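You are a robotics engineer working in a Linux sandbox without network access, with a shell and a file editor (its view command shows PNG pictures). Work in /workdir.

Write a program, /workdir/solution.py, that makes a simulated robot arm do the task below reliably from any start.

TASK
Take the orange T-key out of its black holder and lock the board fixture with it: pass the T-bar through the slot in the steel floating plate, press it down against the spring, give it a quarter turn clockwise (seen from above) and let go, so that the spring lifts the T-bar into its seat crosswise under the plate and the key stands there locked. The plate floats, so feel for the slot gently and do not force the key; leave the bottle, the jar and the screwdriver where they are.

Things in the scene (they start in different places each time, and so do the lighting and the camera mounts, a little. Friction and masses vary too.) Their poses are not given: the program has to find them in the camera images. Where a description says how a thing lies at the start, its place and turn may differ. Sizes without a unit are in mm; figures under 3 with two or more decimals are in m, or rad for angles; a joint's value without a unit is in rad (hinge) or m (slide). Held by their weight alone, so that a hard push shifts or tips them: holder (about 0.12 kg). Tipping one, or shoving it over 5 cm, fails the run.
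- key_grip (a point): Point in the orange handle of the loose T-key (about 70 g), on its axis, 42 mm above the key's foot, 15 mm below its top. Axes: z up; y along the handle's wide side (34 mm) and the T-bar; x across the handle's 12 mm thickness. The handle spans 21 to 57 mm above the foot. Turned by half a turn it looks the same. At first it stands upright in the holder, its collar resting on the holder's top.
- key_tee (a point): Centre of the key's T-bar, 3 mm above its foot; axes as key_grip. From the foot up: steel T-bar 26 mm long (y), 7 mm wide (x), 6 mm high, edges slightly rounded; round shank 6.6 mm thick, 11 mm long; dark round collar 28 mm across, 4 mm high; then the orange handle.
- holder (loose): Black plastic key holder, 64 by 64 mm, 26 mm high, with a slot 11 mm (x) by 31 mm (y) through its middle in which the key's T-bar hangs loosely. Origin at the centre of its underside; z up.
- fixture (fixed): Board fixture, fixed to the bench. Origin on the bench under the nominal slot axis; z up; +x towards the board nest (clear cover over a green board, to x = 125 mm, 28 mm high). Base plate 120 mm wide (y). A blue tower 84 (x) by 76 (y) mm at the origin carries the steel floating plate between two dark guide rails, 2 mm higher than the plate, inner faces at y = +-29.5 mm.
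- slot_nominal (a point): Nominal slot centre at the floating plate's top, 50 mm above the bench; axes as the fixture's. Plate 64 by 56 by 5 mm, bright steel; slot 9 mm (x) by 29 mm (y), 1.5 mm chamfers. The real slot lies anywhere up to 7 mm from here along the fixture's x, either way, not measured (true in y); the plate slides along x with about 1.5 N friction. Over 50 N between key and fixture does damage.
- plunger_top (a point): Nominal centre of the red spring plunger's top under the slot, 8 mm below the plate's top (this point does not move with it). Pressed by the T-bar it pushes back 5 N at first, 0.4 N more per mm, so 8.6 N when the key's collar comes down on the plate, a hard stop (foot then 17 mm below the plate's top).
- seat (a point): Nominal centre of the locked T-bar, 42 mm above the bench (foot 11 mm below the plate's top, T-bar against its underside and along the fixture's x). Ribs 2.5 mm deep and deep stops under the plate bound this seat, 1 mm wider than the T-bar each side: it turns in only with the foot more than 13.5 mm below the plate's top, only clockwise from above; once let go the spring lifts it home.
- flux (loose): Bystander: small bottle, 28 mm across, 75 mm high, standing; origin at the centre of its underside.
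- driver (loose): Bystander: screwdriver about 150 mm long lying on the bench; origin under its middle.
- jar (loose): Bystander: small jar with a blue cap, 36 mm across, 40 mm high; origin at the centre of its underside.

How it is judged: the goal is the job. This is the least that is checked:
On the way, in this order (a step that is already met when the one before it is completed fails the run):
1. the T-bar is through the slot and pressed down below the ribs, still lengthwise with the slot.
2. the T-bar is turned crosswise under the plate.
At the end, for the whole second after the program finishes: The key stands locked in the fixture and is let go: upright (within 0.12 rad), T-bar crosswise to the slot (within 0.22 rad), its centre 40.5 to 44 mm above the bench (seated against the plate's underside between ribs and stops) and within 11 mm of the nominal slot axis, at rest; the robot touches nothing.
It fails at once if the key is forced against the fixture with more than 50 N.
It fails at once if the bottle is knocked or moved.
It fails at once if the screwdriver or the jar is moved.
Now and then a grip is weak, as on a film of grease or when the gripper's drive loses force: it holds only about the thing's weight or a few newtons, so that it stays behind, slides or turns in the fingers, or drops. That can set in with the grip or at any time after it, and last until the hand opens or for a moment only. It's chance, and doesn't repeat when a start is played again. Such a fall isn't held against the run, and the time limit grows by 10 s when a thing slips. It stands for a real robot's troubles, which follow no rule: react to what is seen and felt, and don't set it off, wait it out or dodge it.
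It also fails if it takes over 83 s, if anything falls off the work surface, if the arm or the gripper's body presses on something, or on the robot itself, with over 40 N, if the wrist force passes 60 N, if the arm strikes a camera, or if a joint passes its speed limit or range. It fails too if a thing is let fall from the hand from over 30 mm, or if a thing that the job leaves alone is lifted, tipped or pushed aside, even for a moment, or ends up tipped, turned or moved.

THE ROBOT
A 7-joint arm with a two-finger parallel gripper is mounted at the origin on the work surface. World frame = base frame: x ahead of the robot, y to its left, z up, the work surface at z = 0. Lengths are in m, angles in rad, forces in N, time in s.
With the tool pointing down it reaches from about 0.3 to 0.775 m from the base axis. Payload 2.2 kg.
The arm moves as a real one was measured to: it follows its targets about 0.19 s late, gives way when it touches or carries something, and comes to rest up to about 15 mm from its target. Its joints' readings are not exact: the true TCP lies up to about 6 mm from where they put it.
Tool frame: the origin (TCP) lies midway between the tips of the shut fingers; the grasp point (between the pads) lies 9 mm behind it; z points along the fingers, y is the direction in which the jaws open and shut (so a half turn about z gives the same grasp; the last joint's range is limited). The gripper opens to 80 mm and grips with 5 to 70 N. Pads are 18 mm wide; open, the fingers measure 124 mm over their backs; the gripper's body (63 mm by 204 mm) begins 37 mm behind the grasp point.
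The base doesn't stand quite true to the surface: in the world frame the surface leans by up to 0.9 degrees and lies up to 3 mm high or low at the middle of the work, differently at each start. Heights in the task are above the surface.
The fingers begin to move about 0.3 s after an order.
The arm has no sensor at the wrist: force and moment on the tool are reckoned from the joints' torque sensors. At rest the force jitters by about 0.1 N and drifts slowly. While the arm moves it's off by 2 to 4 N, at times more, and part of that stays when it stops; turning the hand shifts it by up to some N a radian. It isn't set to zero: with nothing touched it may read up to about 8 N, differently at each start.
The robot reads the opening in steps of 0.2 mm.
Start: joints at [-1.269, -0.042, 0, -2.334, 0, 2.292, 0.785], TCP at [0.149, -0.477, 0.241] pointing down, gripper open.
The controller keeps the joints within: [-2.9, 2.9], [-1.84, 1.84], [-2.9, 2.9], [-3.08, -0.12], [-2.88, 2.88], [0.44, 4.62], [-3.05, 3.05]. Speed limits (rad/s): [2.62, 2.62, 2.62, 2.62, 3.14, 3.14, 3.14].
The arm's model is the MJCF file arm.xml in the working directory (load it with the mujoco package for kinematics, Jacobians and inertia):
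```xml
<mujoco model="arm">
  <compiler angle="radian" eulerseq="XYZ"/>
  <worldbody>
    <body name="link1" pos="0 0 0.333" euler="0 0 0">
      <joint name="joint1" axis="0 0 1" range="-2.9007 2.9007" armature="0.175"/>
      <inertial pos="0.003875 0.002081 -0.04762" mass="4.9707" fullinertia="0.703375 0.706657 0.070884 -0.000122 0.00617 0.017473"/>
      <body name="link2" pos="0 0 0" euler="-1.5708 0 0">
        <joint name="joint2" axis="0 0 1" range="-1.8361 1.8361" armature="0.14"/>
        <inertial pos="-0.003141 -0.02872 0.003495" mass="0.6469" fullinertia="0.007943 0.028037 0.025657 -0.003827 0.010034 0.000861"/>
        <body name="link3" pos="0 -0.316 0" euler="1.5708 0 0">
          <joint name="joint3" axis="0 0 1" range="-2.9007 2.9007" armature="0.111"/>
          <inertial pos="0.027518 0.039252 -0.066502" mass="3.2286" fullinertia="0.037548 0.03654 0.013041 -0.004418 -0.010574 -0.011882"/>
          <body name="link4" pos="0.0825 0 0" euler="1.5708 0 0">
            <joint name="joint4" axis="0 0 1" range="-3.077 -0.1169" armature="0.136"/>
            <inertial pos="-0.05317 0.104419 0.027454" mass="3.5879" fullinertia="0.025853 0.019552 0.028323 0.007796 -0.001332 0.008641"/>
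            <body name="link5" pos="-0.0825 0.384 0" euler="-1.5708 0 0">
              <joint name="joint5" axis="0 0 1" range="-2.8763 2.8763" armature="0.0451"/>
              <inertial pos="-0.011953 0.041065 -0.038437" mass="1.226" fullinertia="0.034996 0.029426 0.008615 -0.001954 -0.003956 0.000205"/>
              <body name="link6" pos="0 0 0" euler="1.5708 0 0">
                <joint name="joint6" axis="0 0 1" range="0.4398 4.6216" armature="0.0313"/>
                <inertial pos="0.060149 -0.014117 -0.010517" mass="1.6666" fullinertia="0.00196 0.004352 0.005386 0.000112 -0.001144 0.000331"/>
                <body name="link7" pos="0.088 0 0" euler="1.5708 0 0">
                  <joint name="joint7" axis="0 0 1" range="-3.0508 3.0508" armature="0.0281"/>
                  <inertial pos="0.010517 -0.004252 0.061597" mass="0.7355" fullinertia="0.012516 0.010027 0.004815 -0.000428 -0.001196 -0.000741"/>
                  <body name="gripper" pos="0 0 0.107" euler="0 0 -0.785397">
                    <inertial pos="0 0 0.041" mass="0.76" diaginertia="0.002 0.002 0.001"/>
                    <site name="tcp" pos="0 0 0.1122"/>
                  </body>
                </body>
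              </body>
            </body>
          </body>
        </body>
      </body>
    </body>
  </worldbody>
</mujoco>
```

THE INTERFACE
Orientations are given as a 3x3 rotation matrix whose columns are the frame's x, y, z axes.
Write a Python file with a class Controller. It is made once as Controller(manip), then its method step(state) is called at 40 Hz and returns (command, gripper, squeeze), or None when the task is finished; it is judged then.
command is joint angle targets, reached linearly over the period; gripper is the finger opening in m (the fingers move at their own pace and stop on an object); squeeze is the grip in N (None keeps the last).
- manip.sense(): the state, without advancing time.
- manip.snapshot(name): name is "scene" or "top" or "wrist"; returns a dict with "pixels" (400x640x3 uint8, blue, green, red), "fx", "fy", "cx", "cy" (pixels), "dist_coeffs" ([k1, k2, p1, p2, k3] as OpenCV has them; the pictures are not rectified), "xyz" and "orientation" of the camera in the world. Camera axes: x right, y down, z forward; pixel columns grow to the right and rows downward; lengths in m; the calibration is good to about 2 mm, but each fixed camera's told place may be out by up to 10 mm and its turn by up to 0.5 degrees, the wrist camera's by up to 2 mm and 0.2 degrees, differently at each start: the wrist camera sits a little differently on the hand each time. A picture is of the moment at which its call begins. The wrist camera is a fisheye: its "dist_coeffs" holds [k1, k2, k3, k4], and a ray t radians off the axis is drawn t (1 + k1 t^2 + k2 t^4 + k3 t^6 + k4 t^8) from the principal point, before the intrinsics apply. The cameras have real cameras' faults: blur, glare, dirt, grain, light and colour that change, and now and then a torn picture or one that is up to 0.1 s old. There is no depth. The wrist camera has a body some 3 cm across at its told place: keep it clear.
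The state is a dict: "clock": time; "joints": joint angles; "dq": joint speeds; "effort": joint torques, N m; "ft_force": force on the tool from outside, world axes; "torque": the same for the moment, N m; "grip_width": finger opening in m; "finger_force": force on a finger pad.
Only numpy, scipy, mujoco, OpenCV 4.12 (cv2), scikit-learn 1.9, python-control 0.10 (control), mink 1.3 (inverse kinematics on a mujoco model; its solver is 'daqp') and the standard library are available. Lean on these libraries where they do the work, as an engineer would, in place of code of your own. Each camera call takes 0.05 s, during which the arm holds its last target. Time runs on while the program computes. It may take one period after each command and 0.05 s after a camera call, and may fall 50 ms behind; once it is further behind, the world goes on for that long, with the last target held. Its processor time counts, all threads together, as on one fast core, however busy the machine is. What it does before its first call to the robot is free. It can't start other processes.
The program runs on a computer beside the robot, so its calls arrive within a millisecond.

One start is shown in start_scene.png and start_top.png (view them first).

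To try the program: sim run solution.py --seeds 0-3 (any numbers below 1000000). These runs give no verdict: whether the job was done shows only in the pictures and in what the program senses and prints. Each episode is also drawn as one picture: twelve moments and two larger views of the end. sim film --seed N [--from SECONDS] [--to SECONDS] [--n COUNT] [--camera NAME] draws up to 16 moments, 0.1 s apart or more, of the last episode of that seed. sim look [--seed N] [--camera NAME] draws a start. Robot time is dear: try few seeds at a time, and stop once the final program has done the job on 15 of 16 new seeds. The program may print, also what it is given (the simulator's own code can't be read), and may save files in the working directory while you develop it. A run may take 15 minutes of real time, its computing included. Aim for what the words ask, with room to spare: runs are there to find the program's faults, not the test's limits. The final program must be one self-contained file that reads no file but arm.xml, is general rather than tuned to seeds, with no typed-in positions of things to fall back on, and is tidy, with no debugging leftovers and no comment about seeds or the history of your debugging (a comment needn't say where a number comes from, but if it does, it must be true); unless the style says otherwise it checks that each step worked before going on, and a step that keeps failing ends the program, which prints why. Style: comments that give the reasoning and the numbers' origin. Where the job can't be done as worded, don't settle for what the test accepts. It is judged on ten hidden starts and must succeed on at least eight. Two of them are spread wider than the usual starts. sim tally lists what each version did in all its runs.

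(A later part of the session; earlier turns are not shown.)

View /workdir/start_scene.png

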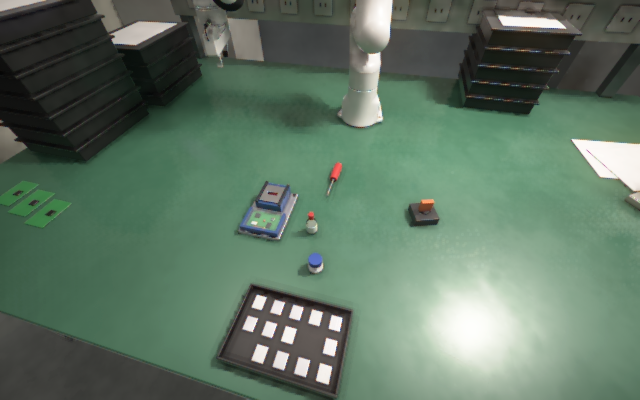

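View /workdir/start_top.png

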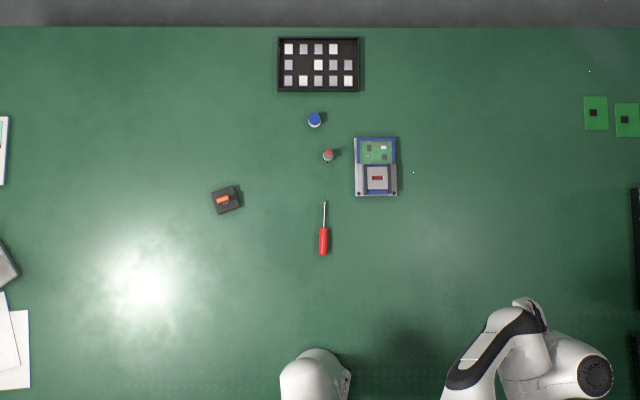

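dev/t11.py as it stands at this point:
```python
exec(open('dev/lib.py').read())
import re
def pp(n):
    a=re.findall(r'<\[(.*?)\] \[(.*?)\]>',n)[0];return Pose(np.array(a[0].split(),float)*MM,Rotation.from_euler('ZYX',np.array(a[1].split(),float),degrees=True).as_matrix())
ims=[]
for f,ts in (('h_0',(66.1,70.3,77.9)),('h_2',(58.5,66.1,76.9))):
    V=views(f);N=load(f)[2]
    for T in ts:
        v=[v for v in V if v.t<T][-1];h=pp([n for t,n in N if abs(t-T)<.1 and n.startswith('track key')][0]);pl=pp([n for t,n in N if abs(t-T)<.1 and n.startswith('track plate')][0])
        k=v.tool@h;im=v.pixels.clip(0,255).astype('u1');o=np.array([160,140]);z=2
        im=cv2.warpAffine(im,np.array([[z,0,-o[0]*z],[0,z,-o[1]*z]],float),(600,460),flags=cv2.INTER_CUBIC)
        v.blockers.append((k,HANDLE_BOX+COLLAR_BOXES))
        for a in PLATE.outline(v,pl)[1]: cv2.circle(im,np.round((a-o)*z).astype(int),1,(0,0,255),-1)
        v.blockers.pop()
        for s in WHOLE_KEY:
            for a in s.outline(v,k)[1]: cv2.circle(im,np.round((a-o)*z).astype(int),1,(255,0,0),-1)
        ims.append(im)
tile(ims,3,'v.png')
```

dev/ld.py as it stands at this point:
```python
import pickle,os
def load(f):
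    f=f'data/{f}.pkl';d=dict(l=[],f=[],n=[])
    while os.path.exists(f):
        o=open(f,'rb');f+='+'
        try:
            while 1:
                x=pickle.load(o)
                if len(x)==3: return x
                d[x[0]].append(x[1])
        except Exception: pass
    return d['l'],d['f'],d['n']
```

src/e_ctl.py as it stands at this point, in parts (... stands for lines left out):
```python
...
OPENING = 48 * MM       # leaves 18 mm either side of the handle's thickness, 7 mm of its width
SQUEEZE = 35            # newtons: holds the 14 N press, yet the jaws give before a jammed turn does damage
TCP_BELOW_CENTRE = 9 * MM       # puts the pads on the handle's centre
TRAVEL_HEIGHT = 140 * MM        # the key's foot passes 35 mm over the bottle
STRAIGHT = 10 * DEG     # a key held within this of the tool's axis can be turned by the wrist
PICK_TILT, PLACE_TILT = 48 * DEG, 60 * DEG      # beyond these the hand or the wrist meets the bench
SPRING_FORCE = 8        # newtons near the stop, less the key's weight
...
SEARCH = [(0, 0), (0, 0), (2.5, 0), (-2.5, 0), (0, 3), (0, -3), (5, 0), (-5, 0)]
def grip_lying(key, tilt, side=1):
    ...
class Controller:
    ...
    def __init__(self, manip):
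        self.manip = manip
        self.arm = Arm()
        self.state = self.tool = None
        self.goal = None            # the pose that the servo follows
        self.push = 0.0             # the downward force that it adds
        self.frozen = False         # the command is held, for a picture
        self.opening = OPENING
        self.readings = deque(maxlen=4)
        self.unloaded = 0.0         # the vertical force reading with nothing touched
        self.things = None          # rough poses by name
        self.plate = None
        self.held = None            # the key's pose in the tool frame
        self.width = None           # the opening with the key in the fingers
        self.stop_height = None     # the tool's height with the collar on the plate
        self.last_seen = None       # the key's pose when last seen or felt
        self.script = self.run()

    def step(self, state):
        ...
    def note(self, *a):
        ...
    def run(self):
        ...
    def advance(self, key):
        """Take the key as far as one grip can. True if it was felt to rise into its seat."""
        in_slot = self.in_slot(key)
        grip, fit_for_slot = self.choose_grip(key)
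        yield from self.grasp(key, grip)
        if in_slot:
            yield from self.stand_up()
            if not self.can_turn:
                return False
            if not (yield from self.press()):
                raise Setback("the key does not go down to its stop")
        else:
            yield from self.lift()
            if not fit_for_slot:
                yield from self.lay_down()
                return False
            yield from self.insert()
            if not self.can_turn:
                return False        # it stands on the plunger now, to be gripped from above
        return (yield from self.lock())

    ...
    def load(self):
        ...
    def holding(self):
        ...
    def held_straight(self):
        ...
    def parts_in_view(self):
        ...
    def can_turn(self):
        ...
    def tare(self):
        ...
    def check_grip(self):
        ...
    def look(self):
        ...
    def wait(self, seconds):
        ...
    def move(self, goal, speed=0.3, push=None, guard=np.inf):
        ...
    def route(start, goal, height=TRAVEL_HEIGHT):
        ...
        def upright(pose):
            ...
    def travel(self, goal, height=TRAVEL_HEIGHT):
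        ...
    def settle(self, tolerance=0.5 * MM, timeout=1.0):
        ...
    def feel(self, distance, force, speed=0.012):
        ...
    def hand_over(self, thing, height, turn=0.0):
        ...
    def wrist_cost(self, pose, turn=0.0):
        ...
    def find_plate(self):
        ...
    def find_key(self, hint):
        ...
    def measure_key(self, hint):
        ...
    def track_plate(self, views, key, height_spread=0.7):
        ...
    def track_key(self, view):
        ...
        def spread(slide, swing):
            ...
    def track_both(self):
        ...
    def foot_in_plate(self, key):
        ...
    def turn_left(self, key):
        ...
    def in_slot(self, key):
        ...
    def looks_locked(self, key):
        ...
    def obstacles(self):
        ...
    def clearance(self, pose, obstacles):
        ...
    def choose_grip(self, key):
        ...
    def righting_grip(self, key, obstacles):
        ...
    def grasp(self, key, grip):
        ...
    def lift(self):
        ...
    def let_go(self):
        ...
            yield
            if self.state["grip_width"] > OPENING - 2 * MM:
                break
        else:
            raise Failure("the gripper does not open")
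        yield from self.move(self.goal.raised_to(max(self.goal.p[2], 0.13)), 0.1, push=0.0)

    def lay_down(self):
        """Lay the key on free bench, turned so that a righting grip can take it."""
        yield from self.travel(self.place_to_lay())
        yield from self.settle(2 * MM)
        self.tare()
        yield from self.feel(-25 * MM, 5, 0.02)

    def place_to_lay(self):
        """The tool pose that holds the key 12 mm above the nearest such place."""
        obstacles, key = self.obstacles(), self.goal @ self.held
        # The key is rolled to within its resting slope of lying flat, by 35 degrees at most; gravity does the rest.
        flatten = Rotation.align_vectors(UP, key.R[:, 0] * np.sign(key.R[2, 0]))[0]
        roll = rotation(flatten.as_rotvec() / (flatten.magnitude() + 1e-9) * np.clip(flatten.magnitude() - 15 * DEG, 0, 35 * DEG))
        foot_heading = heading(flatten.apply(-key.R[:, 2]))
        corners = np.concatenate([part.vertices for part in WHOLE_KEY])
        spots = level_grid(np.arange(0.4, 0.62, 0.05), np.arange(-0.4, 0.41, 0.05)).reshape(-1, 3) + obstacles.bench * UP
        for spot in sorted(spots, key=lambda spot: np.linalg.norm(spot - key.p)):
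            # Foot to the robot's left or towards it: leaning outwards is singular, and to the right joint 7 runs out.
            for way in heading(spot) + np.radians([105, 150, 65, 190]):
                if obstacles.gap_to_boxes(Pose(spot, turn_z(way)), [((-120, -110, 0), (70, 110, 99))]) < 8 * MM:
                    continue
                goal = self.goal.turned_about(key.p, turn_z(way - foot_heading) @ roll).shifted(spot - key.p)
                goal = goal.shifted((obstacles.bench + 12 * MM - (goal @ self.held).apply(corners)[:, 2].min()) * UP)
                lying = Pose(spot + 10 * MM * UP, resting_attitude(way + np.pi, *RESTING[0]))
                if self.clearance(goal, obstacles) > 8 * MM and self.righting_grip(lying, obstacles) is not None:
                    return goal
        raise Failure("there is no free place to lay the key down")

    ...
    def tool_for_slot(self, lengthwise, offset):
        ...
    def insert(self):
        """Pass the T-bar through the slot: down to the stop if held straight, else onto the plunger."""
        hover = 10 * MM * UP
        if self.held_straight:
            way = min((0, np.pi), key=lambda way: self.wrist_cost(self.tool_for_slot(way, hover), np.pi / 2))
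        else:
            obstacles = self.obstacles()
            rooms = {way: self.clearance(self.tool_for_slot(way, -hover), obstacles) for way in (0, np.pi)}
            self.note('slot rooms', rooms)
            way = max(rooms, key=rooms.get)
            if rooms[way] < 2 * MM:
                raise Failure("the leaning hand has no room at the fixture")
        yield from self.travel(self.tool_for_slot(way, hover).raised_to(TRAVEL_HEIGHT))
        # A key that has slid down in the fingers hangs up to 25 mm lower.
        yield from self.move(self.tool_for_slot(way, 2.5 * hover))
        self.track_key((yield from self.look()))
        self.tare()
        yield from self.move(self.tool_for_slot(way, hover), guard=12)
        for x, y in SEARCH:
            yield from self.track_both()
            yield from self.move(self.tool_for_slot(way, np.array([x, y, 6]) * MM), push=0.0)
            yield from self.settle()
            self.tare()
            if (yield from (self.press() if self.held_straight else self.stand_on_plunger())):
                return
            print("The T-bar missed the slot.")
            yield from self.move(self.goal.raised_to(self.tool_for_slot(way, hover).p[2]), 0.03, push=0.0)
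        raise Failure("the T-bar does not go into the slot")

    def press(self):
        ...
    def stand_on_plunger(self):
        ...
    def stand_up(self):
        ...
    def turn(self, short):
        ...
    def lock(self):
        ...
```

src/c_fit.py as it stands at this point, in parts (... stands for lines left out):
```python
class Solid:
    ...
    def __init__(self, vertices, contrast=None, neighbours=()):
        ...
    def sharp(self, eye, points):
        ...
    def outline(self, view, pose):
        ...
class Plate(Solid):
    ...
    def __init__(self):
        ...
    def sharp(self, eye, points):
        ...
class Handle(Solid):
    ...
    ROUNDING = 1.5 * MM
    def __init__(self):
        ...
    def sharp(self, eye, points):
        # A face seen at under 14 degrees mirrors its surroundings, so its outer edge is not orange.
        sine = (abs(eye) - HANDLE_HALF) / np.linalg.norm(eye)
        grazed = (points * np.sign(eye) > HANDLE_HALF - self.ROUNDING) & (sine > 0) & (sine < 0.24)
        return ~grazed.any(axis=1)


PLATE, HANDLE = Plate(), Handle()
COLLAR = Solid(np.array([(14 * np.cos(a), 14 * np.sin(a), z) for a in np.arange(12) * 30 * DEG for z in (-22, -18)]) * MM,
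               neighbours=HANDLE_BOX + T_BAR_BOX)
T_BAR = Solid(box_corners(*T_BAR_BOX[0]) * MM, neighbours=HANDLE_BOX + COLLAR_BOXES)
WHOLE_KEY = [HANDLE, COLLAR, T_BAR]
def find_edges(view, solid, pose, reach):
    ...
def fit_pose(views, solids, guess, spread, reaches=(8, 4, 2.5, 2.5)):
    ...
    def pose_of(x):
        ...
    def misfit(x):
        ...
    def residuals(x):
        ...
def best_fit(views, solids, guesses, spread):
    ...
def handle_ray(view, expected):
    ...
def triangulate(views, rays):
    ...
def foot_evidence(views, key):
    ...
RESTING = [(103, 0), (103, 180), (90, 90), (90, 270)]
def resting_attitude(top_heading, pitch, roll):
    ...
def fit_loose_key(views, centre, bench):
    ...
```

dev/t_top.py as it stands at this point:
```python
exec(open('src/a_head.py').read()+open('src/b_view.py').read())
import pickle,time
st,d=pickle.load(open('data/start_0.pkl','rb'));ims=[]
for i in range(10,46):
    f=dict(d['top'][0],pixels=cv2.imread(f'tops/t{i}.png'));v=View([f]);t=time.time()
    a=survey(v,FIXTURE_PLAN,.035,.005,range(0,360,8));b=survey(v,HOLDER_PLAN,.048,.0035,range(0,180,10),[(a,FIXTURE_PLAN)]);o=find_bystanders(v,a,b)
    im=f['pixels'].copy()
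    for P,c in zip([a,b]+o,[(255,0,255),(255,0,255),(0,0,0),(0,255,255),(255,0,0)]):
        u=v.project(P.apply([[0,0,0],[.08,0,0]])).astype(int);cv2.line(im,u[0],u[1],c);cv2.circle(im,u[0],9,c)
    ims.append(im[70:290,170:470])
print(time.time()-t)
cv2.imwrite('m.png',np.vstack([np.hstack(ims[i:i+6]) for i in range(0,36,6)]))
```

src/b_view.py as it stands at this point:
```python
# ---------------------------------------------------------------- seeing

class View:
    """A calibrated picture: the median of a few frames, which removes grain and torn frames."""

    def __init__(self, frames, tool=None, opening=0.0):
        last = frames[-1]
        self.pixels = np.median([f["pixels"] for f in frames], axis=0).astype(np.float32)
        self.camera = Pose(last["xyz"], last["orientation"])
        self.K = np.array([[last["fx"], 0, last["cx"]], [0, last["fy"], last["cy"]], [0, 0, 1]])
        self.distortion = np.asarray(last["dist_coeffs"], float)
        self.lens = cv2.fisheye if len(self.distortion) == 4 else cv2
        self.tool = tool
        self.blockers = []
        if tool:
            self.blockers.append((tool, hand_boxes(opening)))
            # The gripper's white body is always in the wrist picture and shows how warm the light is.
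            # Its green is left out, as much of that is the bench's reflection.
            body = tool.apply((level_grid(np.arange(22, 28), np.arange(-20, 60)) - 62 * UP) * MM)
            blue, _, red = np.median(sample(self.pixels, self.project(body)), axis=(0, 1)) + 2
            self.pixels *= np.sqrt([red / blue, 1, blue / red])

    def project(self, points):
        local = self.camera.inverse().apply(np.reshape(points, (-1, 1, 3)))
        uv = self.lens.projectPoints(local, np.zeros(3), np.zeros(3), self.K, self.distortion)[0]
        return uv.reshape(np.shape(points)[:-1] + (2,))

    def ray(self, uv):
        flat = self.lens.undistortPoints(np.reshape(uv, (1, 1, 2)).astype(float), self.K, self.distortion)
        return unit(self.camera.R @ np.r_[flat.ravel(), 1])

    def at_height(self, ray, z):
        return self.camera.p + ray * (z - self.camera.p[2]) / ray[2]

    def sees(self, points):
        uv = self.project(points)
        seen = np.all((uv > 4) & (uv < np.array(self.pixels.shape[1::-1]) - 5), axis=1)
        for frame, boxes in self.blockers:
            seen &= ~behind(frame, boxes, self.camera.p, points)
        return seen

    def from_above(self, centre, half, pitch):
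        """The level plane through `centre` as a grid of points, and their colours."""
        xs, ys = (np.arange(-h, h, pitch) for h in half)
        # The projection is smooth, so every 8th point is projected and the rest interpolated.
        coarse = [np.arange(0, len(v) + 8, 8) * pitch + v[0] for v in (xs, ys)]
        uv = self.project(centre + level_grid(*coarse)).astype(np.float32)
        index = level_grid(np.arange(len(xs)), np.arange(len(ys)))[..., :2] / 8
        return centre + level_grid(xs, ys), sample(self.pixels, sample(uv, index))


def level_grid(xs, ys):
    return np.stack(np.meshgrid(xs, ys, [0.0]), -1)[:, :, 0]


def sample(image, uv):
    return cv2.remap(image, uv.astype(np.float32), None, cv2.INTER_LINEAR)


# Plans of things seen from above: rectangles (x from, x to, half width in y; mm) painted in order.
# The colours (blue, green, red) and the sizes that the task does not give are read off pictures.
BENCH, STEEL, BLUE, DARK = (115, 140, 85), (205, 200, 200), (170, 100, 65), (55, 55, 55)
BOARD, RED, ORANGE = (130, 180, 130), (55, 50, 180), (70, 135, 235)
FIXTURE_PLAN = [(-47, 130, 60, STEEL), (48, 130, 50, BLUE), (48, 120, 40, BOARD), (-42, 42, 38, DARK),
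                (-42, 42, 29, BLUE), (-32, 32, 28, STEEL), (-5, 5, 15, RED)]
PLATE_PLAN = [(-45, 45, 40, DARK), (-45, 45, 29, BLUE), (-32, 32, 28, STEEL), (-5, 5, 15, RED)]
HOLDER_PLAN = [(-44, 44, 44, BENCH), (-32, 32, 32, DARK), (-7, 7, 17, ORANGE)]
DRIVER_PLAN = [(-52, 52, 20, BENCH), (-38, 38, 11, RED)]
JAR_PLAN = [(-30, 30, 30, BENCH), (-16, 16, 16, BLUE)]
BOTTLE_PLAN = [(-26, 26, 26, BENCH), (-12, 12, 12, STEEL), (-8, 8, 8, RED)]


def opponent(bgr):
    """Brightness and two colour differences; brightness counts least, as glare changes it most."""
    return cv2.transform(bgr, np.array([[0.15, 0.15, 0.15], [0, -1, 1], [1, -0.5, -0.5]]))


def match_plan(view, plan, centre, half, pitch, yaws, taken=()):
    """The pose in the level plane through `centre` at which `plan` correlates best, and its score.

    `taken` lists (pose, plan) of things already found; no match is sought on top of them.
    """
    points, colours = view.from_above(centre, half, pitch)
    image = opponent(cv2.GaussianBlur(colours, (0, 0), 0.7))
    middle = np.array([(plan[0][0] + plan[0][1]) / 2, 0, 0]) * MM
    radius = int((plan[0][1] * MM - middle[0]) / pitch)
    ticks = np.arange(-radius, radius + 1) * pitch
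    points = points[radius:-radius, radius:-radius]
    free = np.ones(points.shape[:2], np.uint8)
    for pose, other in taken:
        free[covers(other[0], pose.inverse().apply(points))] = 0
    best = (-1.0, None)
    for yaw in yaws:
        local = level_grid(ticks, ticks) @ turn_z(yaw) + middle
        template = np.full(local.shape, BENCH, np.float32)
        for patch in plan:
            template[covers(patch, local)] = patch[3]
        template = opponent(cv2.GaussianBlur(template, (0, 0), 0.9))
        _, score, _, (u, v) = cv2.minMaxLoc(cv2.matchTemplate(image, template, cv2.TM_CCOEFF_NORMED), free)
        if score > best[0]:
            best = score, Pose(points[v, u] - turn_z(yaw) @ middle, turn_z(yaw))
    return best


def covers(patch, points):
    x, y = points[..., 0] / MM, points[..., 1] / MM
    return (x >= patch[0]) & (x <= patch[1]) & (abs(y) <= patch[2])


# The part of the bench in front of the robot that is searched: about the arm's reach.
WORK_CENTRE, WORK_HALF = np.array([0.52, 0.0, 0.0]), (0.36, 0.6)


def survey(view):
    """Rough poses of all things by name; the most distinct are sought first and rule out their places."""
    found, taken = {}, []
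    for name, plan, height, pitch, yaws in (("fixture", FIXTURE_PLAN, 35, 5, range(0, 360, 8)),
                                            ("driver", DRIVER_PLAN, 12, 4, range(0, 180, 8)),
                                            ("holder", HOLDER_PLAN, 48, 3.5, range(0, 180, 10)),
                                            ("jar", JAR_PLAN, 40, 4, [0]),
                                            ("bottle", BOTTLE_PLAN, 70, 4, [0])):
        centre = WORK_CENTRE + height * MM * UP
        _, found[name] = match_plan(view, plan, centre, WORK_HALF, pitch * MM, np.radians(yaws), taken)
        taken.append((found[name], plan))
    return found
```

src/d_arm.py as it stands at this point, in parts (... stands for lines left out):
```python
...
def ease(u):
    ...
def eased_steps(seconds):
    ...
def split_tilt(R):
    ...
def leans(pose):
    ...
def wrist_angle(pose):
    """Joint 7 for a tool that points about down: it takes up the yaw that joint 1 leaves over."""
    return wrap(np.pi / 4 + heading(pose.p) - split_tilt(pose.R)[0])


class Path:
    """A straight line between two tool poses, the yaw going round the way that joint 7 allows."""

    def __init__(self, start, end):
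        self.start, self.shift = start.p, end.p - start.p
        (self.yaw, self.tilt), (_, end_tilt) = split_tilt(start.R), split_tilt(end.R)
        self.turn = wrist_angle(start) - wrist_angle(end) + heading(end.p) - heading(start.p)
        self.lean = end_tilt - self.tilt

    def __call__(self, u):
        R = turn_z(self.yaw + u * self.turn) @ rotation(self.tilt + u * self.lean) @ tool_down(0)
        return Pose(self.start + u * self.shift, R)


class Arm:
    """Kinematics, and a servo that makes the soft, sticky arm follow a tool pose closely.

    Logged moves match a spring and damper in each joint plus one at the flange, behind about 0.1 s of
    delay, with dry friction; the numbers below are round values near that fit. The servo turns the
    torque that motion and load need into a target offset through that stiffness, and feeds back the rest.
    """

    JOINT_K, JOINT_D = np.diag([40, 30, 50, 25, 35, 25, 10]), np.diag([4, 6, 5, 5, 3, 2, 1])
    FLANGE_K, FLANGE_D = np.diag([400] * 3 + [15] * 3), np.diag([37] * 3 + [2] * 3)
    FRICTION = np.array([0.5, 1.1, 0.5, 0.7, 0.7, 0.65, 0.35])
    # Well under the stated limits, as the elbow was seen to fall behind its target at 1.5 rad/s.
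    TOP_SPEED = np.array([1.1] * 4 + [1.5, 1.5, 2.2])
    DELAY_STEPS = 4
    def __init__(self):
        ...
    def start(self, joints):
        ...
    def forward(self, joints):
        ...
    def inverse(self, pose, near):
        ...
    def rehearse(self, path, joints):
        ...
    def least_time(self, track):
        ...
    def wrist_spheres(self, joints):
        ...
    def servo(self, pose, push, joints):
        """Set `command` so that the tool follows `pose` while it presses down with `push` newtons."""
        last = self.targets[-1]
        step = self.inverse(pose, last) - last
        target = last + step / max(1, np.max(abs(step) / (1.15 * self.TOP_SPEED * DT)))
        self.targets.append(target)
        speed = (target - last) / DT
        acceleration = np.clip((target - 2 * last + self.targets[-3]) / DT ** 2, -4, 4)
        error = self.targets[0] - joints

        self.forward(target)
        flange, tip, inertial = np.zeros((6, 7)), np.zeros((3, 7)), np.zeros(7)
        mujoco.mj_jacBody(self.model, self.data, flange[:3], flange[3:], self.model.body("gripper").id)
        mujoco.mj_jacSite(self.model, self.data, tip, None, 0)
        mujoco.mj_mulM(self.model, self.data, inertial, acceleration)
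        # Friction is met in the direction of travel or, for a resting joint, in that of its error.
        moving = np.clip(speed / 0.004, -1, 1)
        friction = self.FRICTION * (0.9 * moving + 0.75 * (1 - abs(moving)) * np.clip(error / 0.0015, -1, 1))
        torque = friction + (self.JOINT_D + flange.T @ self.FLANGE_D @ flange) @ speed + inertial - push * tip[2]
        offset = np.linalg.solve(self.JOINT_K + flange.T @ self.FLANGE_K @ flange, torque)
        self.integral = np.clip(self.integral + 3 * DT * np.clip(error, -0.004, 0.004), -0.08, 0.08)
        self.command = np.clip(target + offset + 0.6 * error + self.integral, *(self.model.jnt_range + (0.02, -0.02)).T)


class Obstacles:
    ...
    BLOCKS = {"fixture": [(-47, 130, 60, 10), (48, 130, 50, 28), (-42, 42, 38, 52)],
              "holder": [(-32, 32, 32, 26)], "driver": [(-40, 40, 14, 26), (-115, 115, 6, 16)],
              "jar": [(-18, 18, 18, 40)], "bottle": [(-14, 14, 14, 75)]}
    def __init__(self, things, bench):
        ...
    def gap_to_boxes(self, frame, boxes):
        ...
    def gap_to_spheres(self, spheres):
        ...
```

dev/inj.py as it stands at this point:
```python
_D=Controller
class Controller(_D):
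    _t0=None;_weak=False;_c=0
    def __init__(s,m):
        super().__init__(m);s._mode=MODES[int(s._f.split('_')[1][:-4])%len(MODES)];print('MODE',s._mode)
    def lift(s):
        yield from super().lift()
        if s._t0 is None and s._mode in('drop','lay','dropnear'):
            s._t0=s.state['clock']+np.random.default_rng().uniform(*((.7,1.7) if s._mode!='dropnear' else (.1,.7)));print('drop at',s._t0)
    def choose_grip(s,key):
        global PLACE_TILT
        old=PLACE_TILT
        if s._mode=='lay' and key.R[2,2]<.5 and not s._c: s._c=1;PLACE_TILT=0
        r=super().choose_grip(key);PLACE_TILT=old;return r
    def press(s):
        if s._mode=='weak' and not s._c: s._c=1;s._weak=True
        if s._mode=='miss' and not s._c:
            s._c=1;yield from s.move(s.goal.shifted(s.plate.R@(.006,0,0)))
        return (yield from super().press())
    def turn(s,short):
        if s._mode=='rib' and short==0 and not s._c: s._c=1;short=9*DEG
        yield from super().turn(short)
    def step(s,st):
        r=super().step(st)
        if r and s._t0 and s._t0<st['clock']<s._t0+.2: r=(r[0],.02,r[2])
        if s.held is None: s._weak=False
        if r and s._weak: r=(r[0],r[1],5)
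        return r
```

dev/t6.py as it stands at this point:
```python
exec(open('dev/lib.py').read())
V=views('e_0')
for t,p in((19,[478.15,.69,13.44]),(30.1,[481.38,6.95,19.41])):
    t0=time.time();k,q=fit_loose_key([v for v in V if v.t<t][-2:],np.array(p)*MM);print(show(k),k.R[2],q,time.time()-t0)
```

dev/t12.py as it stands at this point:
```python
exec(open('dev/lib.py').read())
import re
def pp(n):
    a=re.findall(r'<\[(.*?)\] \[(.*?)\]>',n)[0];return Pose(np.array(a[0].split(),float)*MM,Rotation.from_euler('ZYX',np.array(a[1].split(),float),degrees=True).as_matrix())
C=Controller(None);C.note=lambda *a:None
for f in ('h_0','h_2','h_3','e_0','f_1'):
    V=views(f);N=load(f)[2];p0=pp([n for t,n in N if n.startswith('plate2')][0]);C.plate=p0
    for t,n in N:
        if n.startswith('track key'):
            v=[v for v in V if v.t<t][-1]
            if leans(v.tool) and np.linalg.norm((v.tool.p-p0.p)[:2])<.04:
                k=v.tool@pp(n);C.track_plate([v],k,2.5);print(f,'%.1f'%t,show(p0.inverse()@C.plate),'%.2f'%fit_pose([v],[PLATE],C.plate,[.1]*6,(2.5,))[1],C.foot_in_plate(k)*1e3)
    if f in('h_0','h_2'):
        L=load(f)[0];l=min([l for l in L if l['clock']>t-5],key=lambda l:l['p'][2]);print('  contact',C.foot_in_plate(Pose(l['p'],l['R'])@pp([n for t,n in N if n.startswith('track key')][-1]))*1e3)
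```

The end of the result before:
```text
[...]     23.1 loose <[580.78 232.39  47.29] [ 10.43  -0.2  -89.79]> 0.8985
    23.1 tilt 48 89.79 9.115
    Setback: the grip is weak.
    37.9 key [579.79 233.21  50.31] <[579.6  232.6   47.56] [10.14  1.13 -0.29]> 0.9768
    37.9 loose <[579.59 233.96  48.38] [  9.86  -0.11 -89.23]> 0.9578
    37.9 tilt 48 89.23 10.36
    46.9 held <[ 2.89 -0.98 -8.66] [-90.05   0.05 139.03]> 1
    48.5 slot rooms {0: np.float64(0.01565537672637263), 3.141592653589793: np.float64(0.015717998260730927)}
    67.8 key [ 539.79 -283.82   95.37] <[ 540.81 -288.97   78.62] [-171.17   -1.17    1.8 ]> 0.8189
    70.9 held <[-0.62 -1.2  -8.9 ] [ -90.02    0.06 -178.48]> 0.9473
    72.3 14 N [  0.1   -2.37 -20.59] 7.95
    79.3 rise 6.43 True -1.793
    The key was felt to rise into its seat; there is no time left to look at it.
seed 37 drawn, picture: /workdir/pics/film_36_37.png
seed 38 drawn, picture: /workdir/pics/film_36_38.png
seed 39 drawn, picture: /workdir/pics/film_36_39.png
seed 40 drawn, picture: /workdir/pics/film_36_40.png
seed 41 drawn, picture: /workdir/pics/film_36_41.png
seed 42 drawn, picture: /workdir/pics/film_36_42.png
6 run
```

```bash
cd /workdir; sed -i "s/for f,ts in .*/for f,ts in [(f,[t for t,n in load(f)[2] if n.startswith('track plate') and t>55][:3]) for f in sys.argv[1:]]:/" dev/t11.py; python dev/t11.py i_3 i_4; grep -A60 "seed 40:" i.txt | grep -A16 "slot rooms" | cut -c1-170;  grep -A70 "seed 41:" i.txt | grep -A12 "slot rooms" | cut -c1-170
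cat > dev/t14.py <<'E'
import sys,glob;sys.path.insert(0,'dev')
from ld import load;import numpy as np
n=0
for f in sorted(glob.glob('data/[%s]_*.pkl'%sys.argv[1])):
    L=load(f[5:-4])[0];t0=None;ev=[]
    for l in L:
        if l['op']>0 :
            if t0 and ev: print(f,'grip at %.1f'%t0,'weak %.2f..%.2f of %.1f min %.1f'%(ev[0][0],ev[-1][0],l['clock']-t0,min(e[1] for e in ev)))
            t0=None;ev=[];continue
        if t0 is None and l['finger_force']>1: t0=l['clock'];n+=1
        if t0 and l['clock']>t0+.06 and l['finger_force']<30 and l['grip_width']>.011 and (abs(l['grip_width']-.0118)<.0005 or abs(l['grip_width']-.0338)<.0005) and l['finger_force']>0: ev.append((l['clock']-t0,l['finger_force']))
print(n,'grips')
E
python dev/t14.py a-i
```

View /workdir/v.png

```text
    51.5 slot rooms {0: np.float64(0.013606658469437522), 3.141592653589793: np.float64(0.014454033393080507)}
    59.2 track key <[-3.15 -1.87 -3.47] [-179.92  -53.56  179.12]> 0.7414 0.7414 1.92
    60.4 track key <[-2.65 -1.67 -4.05] [-179.94  -53.86  179.19]> 0.7512 0.7512 0.9984
    60.4 track plate <[491.88 179.16  48.  ] [-20.02   0.26  -0.84]> 0.8652 key in plate <[-0.13  2.03 49.54] [-179.91    0.58   -0.79]>
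    The T-bar missed the slot.
    63.7 track key <[-2.2  -1.5  -4.71] [-179.96  -53.92  179.23]> 0.7665 0.7665 0.8604
    63.7 track plate <[491.91 179.17  48.05] [-20.06   0.27  -0.94]> 0.8537 key in plate <[ 0.36 -1.41 46.78] [-179.95    0.35   -0.9 ]>
    The T-bar missed the slot.
    67.6 track key <[-1.91 -1.48 -5.09] [179.99 -54.11 179.28]> 0.8326 0.8326 0.6042
    67.6 track plate <[491.83 179.06  47.97] [-20.05   0.29  -1.02]> 0.8488 key in plate <[-0.39 -0.43 46.93] [-179.97    0.47   -0.99]>
    The T-bar missed the slot.
    71.0 track key <[-1.85 -1.34 -5.15] [179.97 -53.98 179.28]> 0.8026 0.8026 0.1359
    71.0 track plate <[492.06 179.1   48.11] [-20.02   0.3   -1.08]> 0.8544 key in plate <[ 1.66 -1.62 47.67] [-179.98    0.11   -1.07]>
    The T-bar missed the slot.
    74.4 track key <[-1.89 -1.35 -4.9 ] [179.92 -54.15 179.34]> 0.8419 0.8419 0.1545
    74.4 track plate <[492.07 179.19  48.17] [-20.04   0.29  -1.15]> 0.849 key in plate <[-3.19 -0.85 48.02] [179.99   0.49  -1.24]>
    The T-bar missed the slot.
    66.1 slot rooms {0: np.float64(0.01285617785845511), 3.141592653589793: np.float64(0.013225299102086613)}
    71.8 track key <[-6.21 -2.66  5.88] [179.86 -55.74 179.58]> 0.336 0.6931 6.614
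    73.1 track key <[-6.14 -2.47  5.86] [179.8  -55.74 179.51]> 0.6324 0.6324 0.1283
    73.1 track plate <[ 530.9  -136.46   54.4 ] [15.11  0.06 -1.32]> 0.8621 key in plate <[-1.11  3.98 46.97] [-179.98    0.26   -1.51]>
    The T-bar missed the slot.
    76.4 track key <[-5.73 -2.3   5.34] [179.78 -56.3  179.43]> 0.6814 0.6814 1.054
    76.4 track plate <[ 530.76 -136.52   54.36] [15.    0.14 -1.44]> 0.8684 key in plate <[ 0.46 -0.97 47.25] [-179.93    0.72   -1.57]>
    The T-bar missed the slot.
    80.5 track key <[-5.54 -2.22  4.95] [179.77 -56.4  179.36]> 0.6885 0.6885 0.5014
    80.5 track plate <[ 530.7  -136.5    54.37] [14.95  0.22 -1.53]> 0.8594 key in plate <[-0.41 -1.44 47.58] [-179.87    0.19   -1.57]>
    The T-bar missed the slot.
    84.5 track key <[-5.51 -2.09  4.8 ] [179.73 -56.12 179.28]> 0.6381 0.6381 0.1017
    84.5 track plate <[ 530.79 -136.45   54.43] [14.91  0.26 -1.61]> 0.8733 key in plate <[ 1.65 -0.95 47.48] [179.98  -0.09  -1.77]>
data/b_0.pkl grip at 11.9 weak 0.80..0.88 of 16.3 min 4.7
data/c_3.pkl grip at 12.4 weak 0.67..2.42 of 2.4 min 5.6
data/c_3.pkl grip at 41.8 weak 0.20..0.30 of 0.5 min 4.6
data/g_1.pkl grip at 12.5 weak 0.23..17.81 of 17.8 min 5.0
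data/h_0.pkl grip at 27.2 weak 0.20..0.30 of 0.5 min 1.6
data/i_1.pkl grip at 25.7 weak 0.35..0.75 of 0.9 min 2.5
data/i_4.pkl grip at 27.5 weak 4.64..4.69 of 10.3 min 8.9
data/i_5.pkl grip at 31.0 weak 0.20..0.30 of 0.5 min 6.0
81 grips
```

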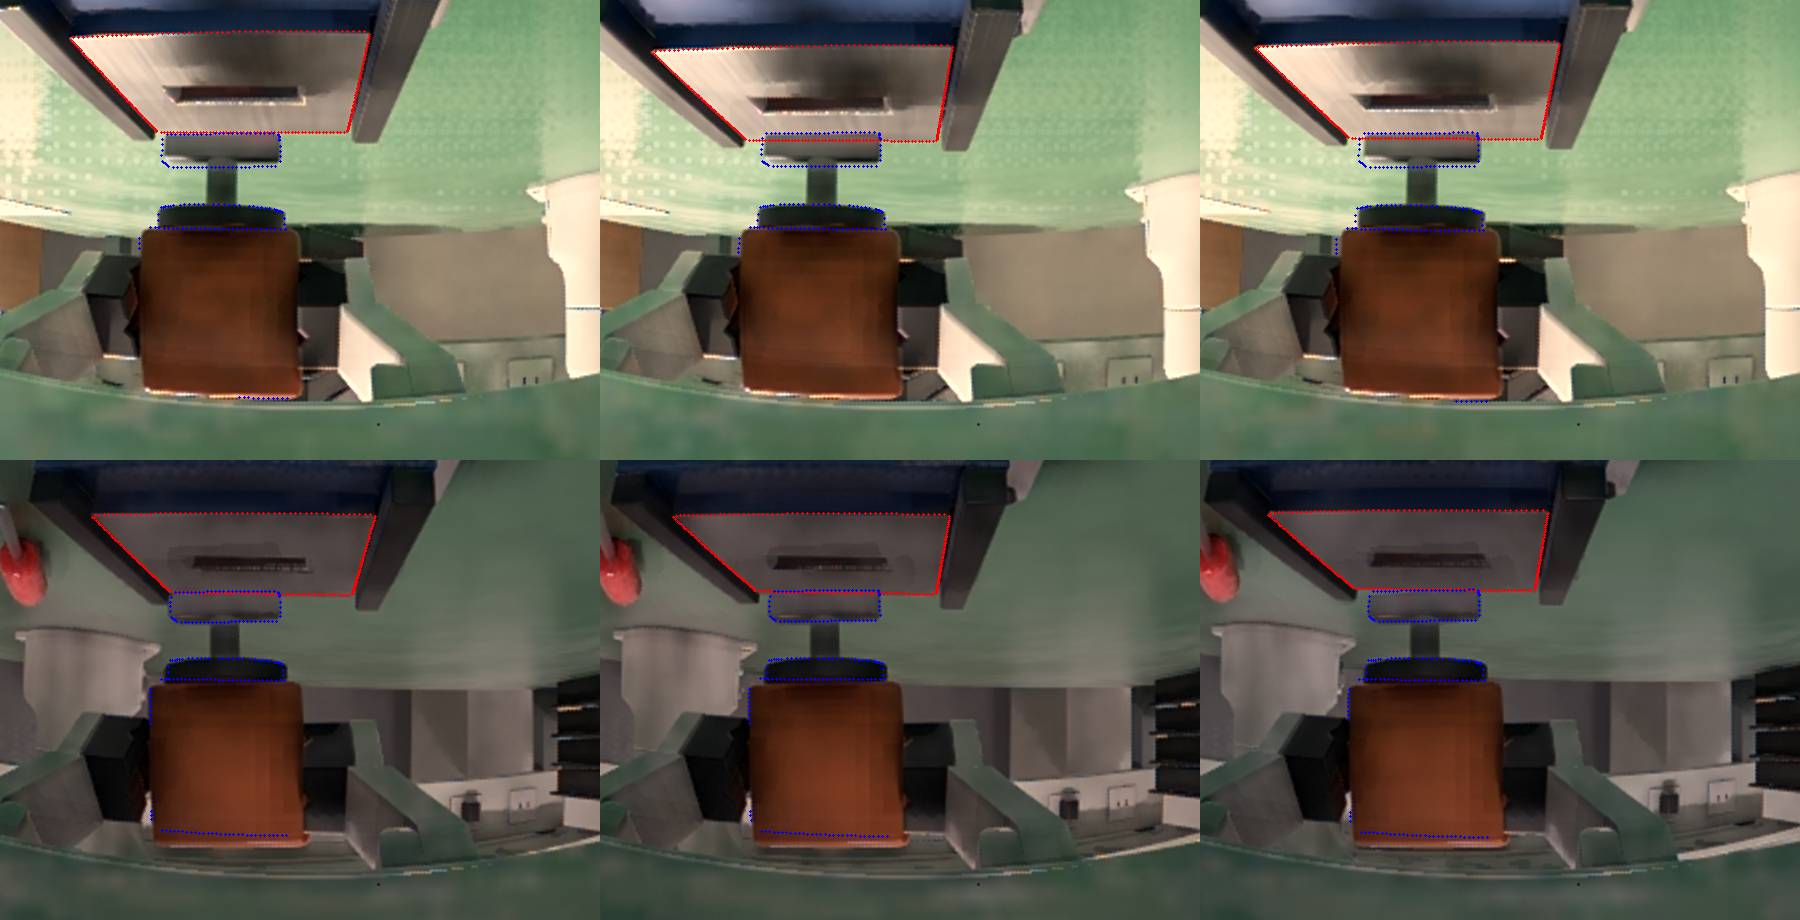

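```bash
cd /workdir; python - <<'E'
exec(open('dev/sub.py').read())
sub('src/c_fit.py','(sine > 0) & (sine < 0.24)','(sine > 0.04) & (sine < 0.24)','''        # A face seen at under 14 degrees mirrors its surroundings, so its outer edge is not orange.
''','''        # A face seen at under 14 degrees mirrors its surroundings, so its outer edge is not orange;
        # at under 2 degrees it is too thin to matter.
''')
sub('src/b_view.py','''            self.blockers.append((tool, hand_boxes(opening)))
''','''            # The fingers are set 2.5 mm wide, lest the camera's error put a held key's edges inside them.
            self.blockers.append((tool, hand_boxes(opening + 5 * MM)))
''')
s=open('src/e_ctl.py').read()
a=s.index("    def grasp");b=s.index("    def lay_down")
s=s[:a]+'''    def reach_for(self, key, grip):
        """Bring the open fingers round the key. Returns its pose, corrected on the way."""
        above = grip.shifted(0.04 * UP)
        offset = self.goal.offset_to(above)
        if np.linalg.norm(offset[:2]) < 0.04 and np.linalg.norm(offset[3:]) < 0.5:
            yield from self.move(above)
            yield from self.settle(1.5 * MM)
        else:
            # The arm's and the camera's errors differ by some millimetres in this new posture.
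            yield from self.travel(above)
            view = yield from self.look()
            guesses = [key.shifted(view.camera.R @ (x, y, 0) * MM) for x in (-4, 0, 4) for y in (-4, 0, 4)]
            seen, quality = best_fit([view], WHOLE_KEY, guesses, (3, 3, 3, 0.3, 0.3, 0.3))
            self.note('relook', (seen.p - key.p) * 1e3, quality)
            if quality > 0.5:
                key, grip = key.shifted(seen.p - key.p), grip.shifted(seen.p - key.p)
        self.tare()
        yield from self.move(grip, 0.05, guard=10)
        yield from self.settle()
        self.tare()
        return key

    def grasp(self, key, lift):
        """Close on the key and, if asked, lift it a little. A weak grip is opened and taken again."""
        grip = self.goal
        for _ in range(3):
            yield from self.close_on(key)
            slip = 0.0
            if lift and self.state["finger_force"] > 0.5 * SQUEEZE:
                # From 10 mm the key may safely drop back to where it was.
                yield from self.move(grip.shifted(10 * MM * UP), 0.03)
                slip = self.track_key((yield from self.look()))
            if slip < 3 * MM and self.state["finger_force"] > 0.5 * SQUEEZE:
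                return
            print("The grip is weak; gripping again.")
            if self.goal.p[2] > grip.p[2] + MM:
                yield from self.feel(grip.p[2] - self.tool.p[2], 4, 0.03)
            yield from self.open_hand()
            yield from self.move(grip, push=0.0, guard=10)
        raise Setback("the grip stays weak")

    def close_on(self, key):
        """Close the fingers and measure how the key sits in them."""
        self.opening = 0.0
        for _ in range(round(1.2 / DT)):
            yield
            if self.state["finger_force"] > 0.8 * SQUEEZE:
                break
        view = yield from self.look()
        held = view.tool.inverse() @ key
        axis = np.argmax(abs(held.R[1]))
        self.width = self.state["grip_width"]
        self.note('closed', held, self.width, self.state["finger_force"])
        if abs(self.width - 2 * HANDLE_HALF[axis]) > 2.5 * MM:
            raise Setback("the fingers did not close on the handle")
        # The pads have centred and squared the key, so an offset seen along the jaws is the camera's error.
        # The first grip measures that error; later ones use it to judge the key's distance.
        square = Rotation.align_vectors([0, np.sign(held.R[1, axis]), 0], held.R[:, axis])[0].as_matrix()
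        self.held = Pose((held.p[0], self.camera_error or 0.0, held.p[2]), square @ held.R)
        jaw = np.arange(3) == axis
        slide = (1.5, 1.5, 0.7) if self.held_straight else 3
        spread = np.r_[np.where(jaw, 2 if self.camera_error is None else 0.4, slide), np.where(jaw, 0.7, 0.3)]
        fit, quality = fit_pose([view], self.parts_in_view, view.tool @ self.held, spread)
        if quality < 0.7:
            guesses = [view.tool @ self.held.shifted(np.array([x, 0, z]) * MM) for x in (-3, 0, 3) for z in (-3, 0, 3)]
            fit, quality = best_fit([view], self.parts_in_view, guesses, spread)
        self.note('held', view.tool.inverse() @ fit, quality)
        if quality > 0.5:
            self.held = view.tool.inverse() @ fit
            if self.camera_error is None:
                self.camera_error = self.held.p[1]

    def open_hand(self):
        self.held, self.opening = None, OPENING
        for _ in range(round(1.5 / DT)):
            yield
            if self.state["grip_width"] > OPENING - 2 * MM:
                return
        raise Failure("the gripper does not open")

    def let_go(self):
        """Take the load off, open, and rise clear of the key."""
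        if self.holding:
            yield from self.move(Pose(self.tool.p, self.goal.R), push=0.0)
        yield from self.open_hand()
        yield from self.move(self.goal.raised_to(max(self.goal.p[2], 0.13)), 0.1, push=0.0)

'''+s[b:]
open('src/e_ctl.py','w').write(s)
sub('src/e_ctl.py','''        yield from self.grasp(key, grip)
''','''        key = yield from self.reach_for(key, grip)
        yield from self.grasp(key, lift=not in_slot)
''','''            yield from self.lift()
''','''            yield from self.move(self.goal.shifted(20 * MM * UP), 0.05)     # gently, out of the holder
''','''        self.stop_height = None ''','''        self.camera_error = None    # how far off along the jaws the wrist camera sees things
        self.stop_height = None ''','key=lambda spot: np.linalg.norm(spot - key.p))','key=lambda spot: np.linalg.norm(spot - key.p) + np.linalg.norm(spot - self.plate.p))')
sub('src/d_arm.py','[1.1] * 4 + [1.5, 1.5, 2.2]','[1.2] * 4 + [1.6, 1.6, 2.35]','(1.15 * self.TOP','(1.1 * self.TOP')
sub('dev/inj.py','''    def lift(s):
        yield from super().lift()
''','''    def grasp(s,key,lift):
        yield from super().grasp(key,lift)
''',"(.7,1.7) if s._mode!='dropnear' else (.1,.7)","(1.2,2.4) if s._mode!='dropnear' else (.6,1.2)","        if s.held is None: s._weak=False","        if s._mode=='weaklift' and not s._c and s.held is not None: s._c=1;s._weak=True\n        if s.held is None: s._weak=False")
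E
cat > dev/t15.py <<'E'
exec(open('dev/lib.py').read())
import re
def pp(n):
    a=re.findall(r'<\[(.*?)\] \[(.*?)\]>',n)[0];return Pose(np.array(a[0].split(),float)*MM,Rotation.from_euler('ZYX',np.array(a[1].split(),float),degrees=True).as_matrix())
ims=[]
for f in ('i_3','i_4','i_0','i_2','h_0','h_2'):
    V=views(f);N=load(f)[2];ey=pp([n for t,n in N if n.startswith('held')][0]).p[1]
    t,n=[(t,n) for t,n in N if n.startswith('closed') and ' 0.033' in n][-1];h=pp(n);h.p[1]=ey
    sp=np.array([3,.4,3,.3,.7,.3]);v=[v for v in V if v.t<t][-1]
    r,q=fit_pose([v],WHOLE_KEY,v.tool@h,sp)
    if q<.7: r,q=best_fit([v],WHOLE_KEY,[v.tool@h.shifted(np.array([x,0,z])*MM) for x in(-3,0,3) for z in(-3,0,3)],sp)
    h=v.tool.inverse()@r;print(f,n[:30],show(h),'%.2f'%q);ims.append(draw(v,WHOLE_KEY,r,2,100))
    for v in [v for v in V if v.t>t][:4]:
        r,q=fit_pose([v],WHOLE_KEY,v.tool@h,[1,.2,1,.2,1,.2]);h=v.tool.inverse()@r;print('    ',show(h),'%.2f'%q)
    ims.append(draw(v,WHOLE_KEY,r,2,100))
tile(ims,4)
E
python dev/t15.py
```

View /workdir/m.png

```text
i_3 closed <[-4.51  0.09 -4.91] [- [-3.67 -1.69 -2.82] [-179.94  -53.21  178.78] 0.66
     [-3.53 -1.68 -2.9 ] [-179.94  -52.6   178.56] 0.66
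     [-2.91 -1.39 -3.84] [-179.9   -53.57  178.65] 0.74
     [-2.55 -1.34 -4.33] [-179.89  -53.74  178.69] 0.74
     [-2.26 -1.24 -4.63] [-179.91  -53.94  178.77] 0.76
i_4 closed <[-4.86 -0.1  -4.54] [- [-3.19 -0.67 -0.51] [-179.93  -52.69  178.57] 0.56
     [-3.19 -0.62 -0.79] [-179.93  -52.4   178.21] 0.63
     [-2.79 -0.67 -1.26] [-179.97  -51.82  177.87] 0.79
     [-2.55 -0.57 -1.67] [-179.94  -52.34  177.61] 0.67
     [-2.51 -0.4  -1.66] [-179.92  -52.6   177.39] 0.69
i_0 closed <[-4.62  0.   -4.85] [- [-5.54  0.52 -1.22] [-179.88  -53.17  179.35] 0.66
     [-5.65  0.4  -1.13] [-179.85  -51.77  179.16] 0.72
     [-5.32  0.82 -1.44] [-179.82  -52.44  179.39] 0.75
     [-5.1   0.81 -1.72] [-179.81  -52.76  179.27] 0.69
     [-4.75  0.81 -2.15] [-179.75  -53.65  179.18] 0.71
i_2 closed <[-4.38  0.   -4.73] [  [-4.31  0.17 -2.18] [-179.93  -54.9   179.41] 0.56
     [-4.28  0.2  -2.09] [-179.92  -54.41  179.39] 0.63
     [-4.17  0.12 -2.52] [-179.93  -53.95  179.18] 0.70
     [-4.07 -0.08 -2.58] [-179.93  -54.6   179.07] 0.69
     [-4.93 -0.21 -1.73] [-179.93  -53.88  178.91] 0.68
h_0 closed <[-4.47 -0.11 -4.71] [- [-3.15 -0.92 -3.37] [-179.97  -54.43  179.71] 0.70
     [-3.11 -0.88 -3.54] [-179.97  -54.16  179.64] 0.72
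     [-2.74 -1.02 -3.89] [-180.    -53.57  179.5 ] 0.61
     [-2.78 -1.03 -3.89] [-180.    -53.31  179.37] 0.67
     [-2.79 -0.93 -3.92] [179.98 -53.24 179.41] 0.66
h_2 closed <[-4.6  -0.06 -4.8 ] [- [-5.77  0.09  0.01] [180.   -52.23 178.79] 0.70
     [-5.43  0.06 -0.42] [179.95 -51.3  178.61] 0.71
     [-5.41 -0.03 -0.5 ] [179.92 -51.82 178.94] 0.65
     [-4.57 -0.1  -1.31] [179.95 -53.41 179.23] 0.68
     [-4.13 -0.04 -1.82] [179.94 -53.86 179.4 ] 0.70
```

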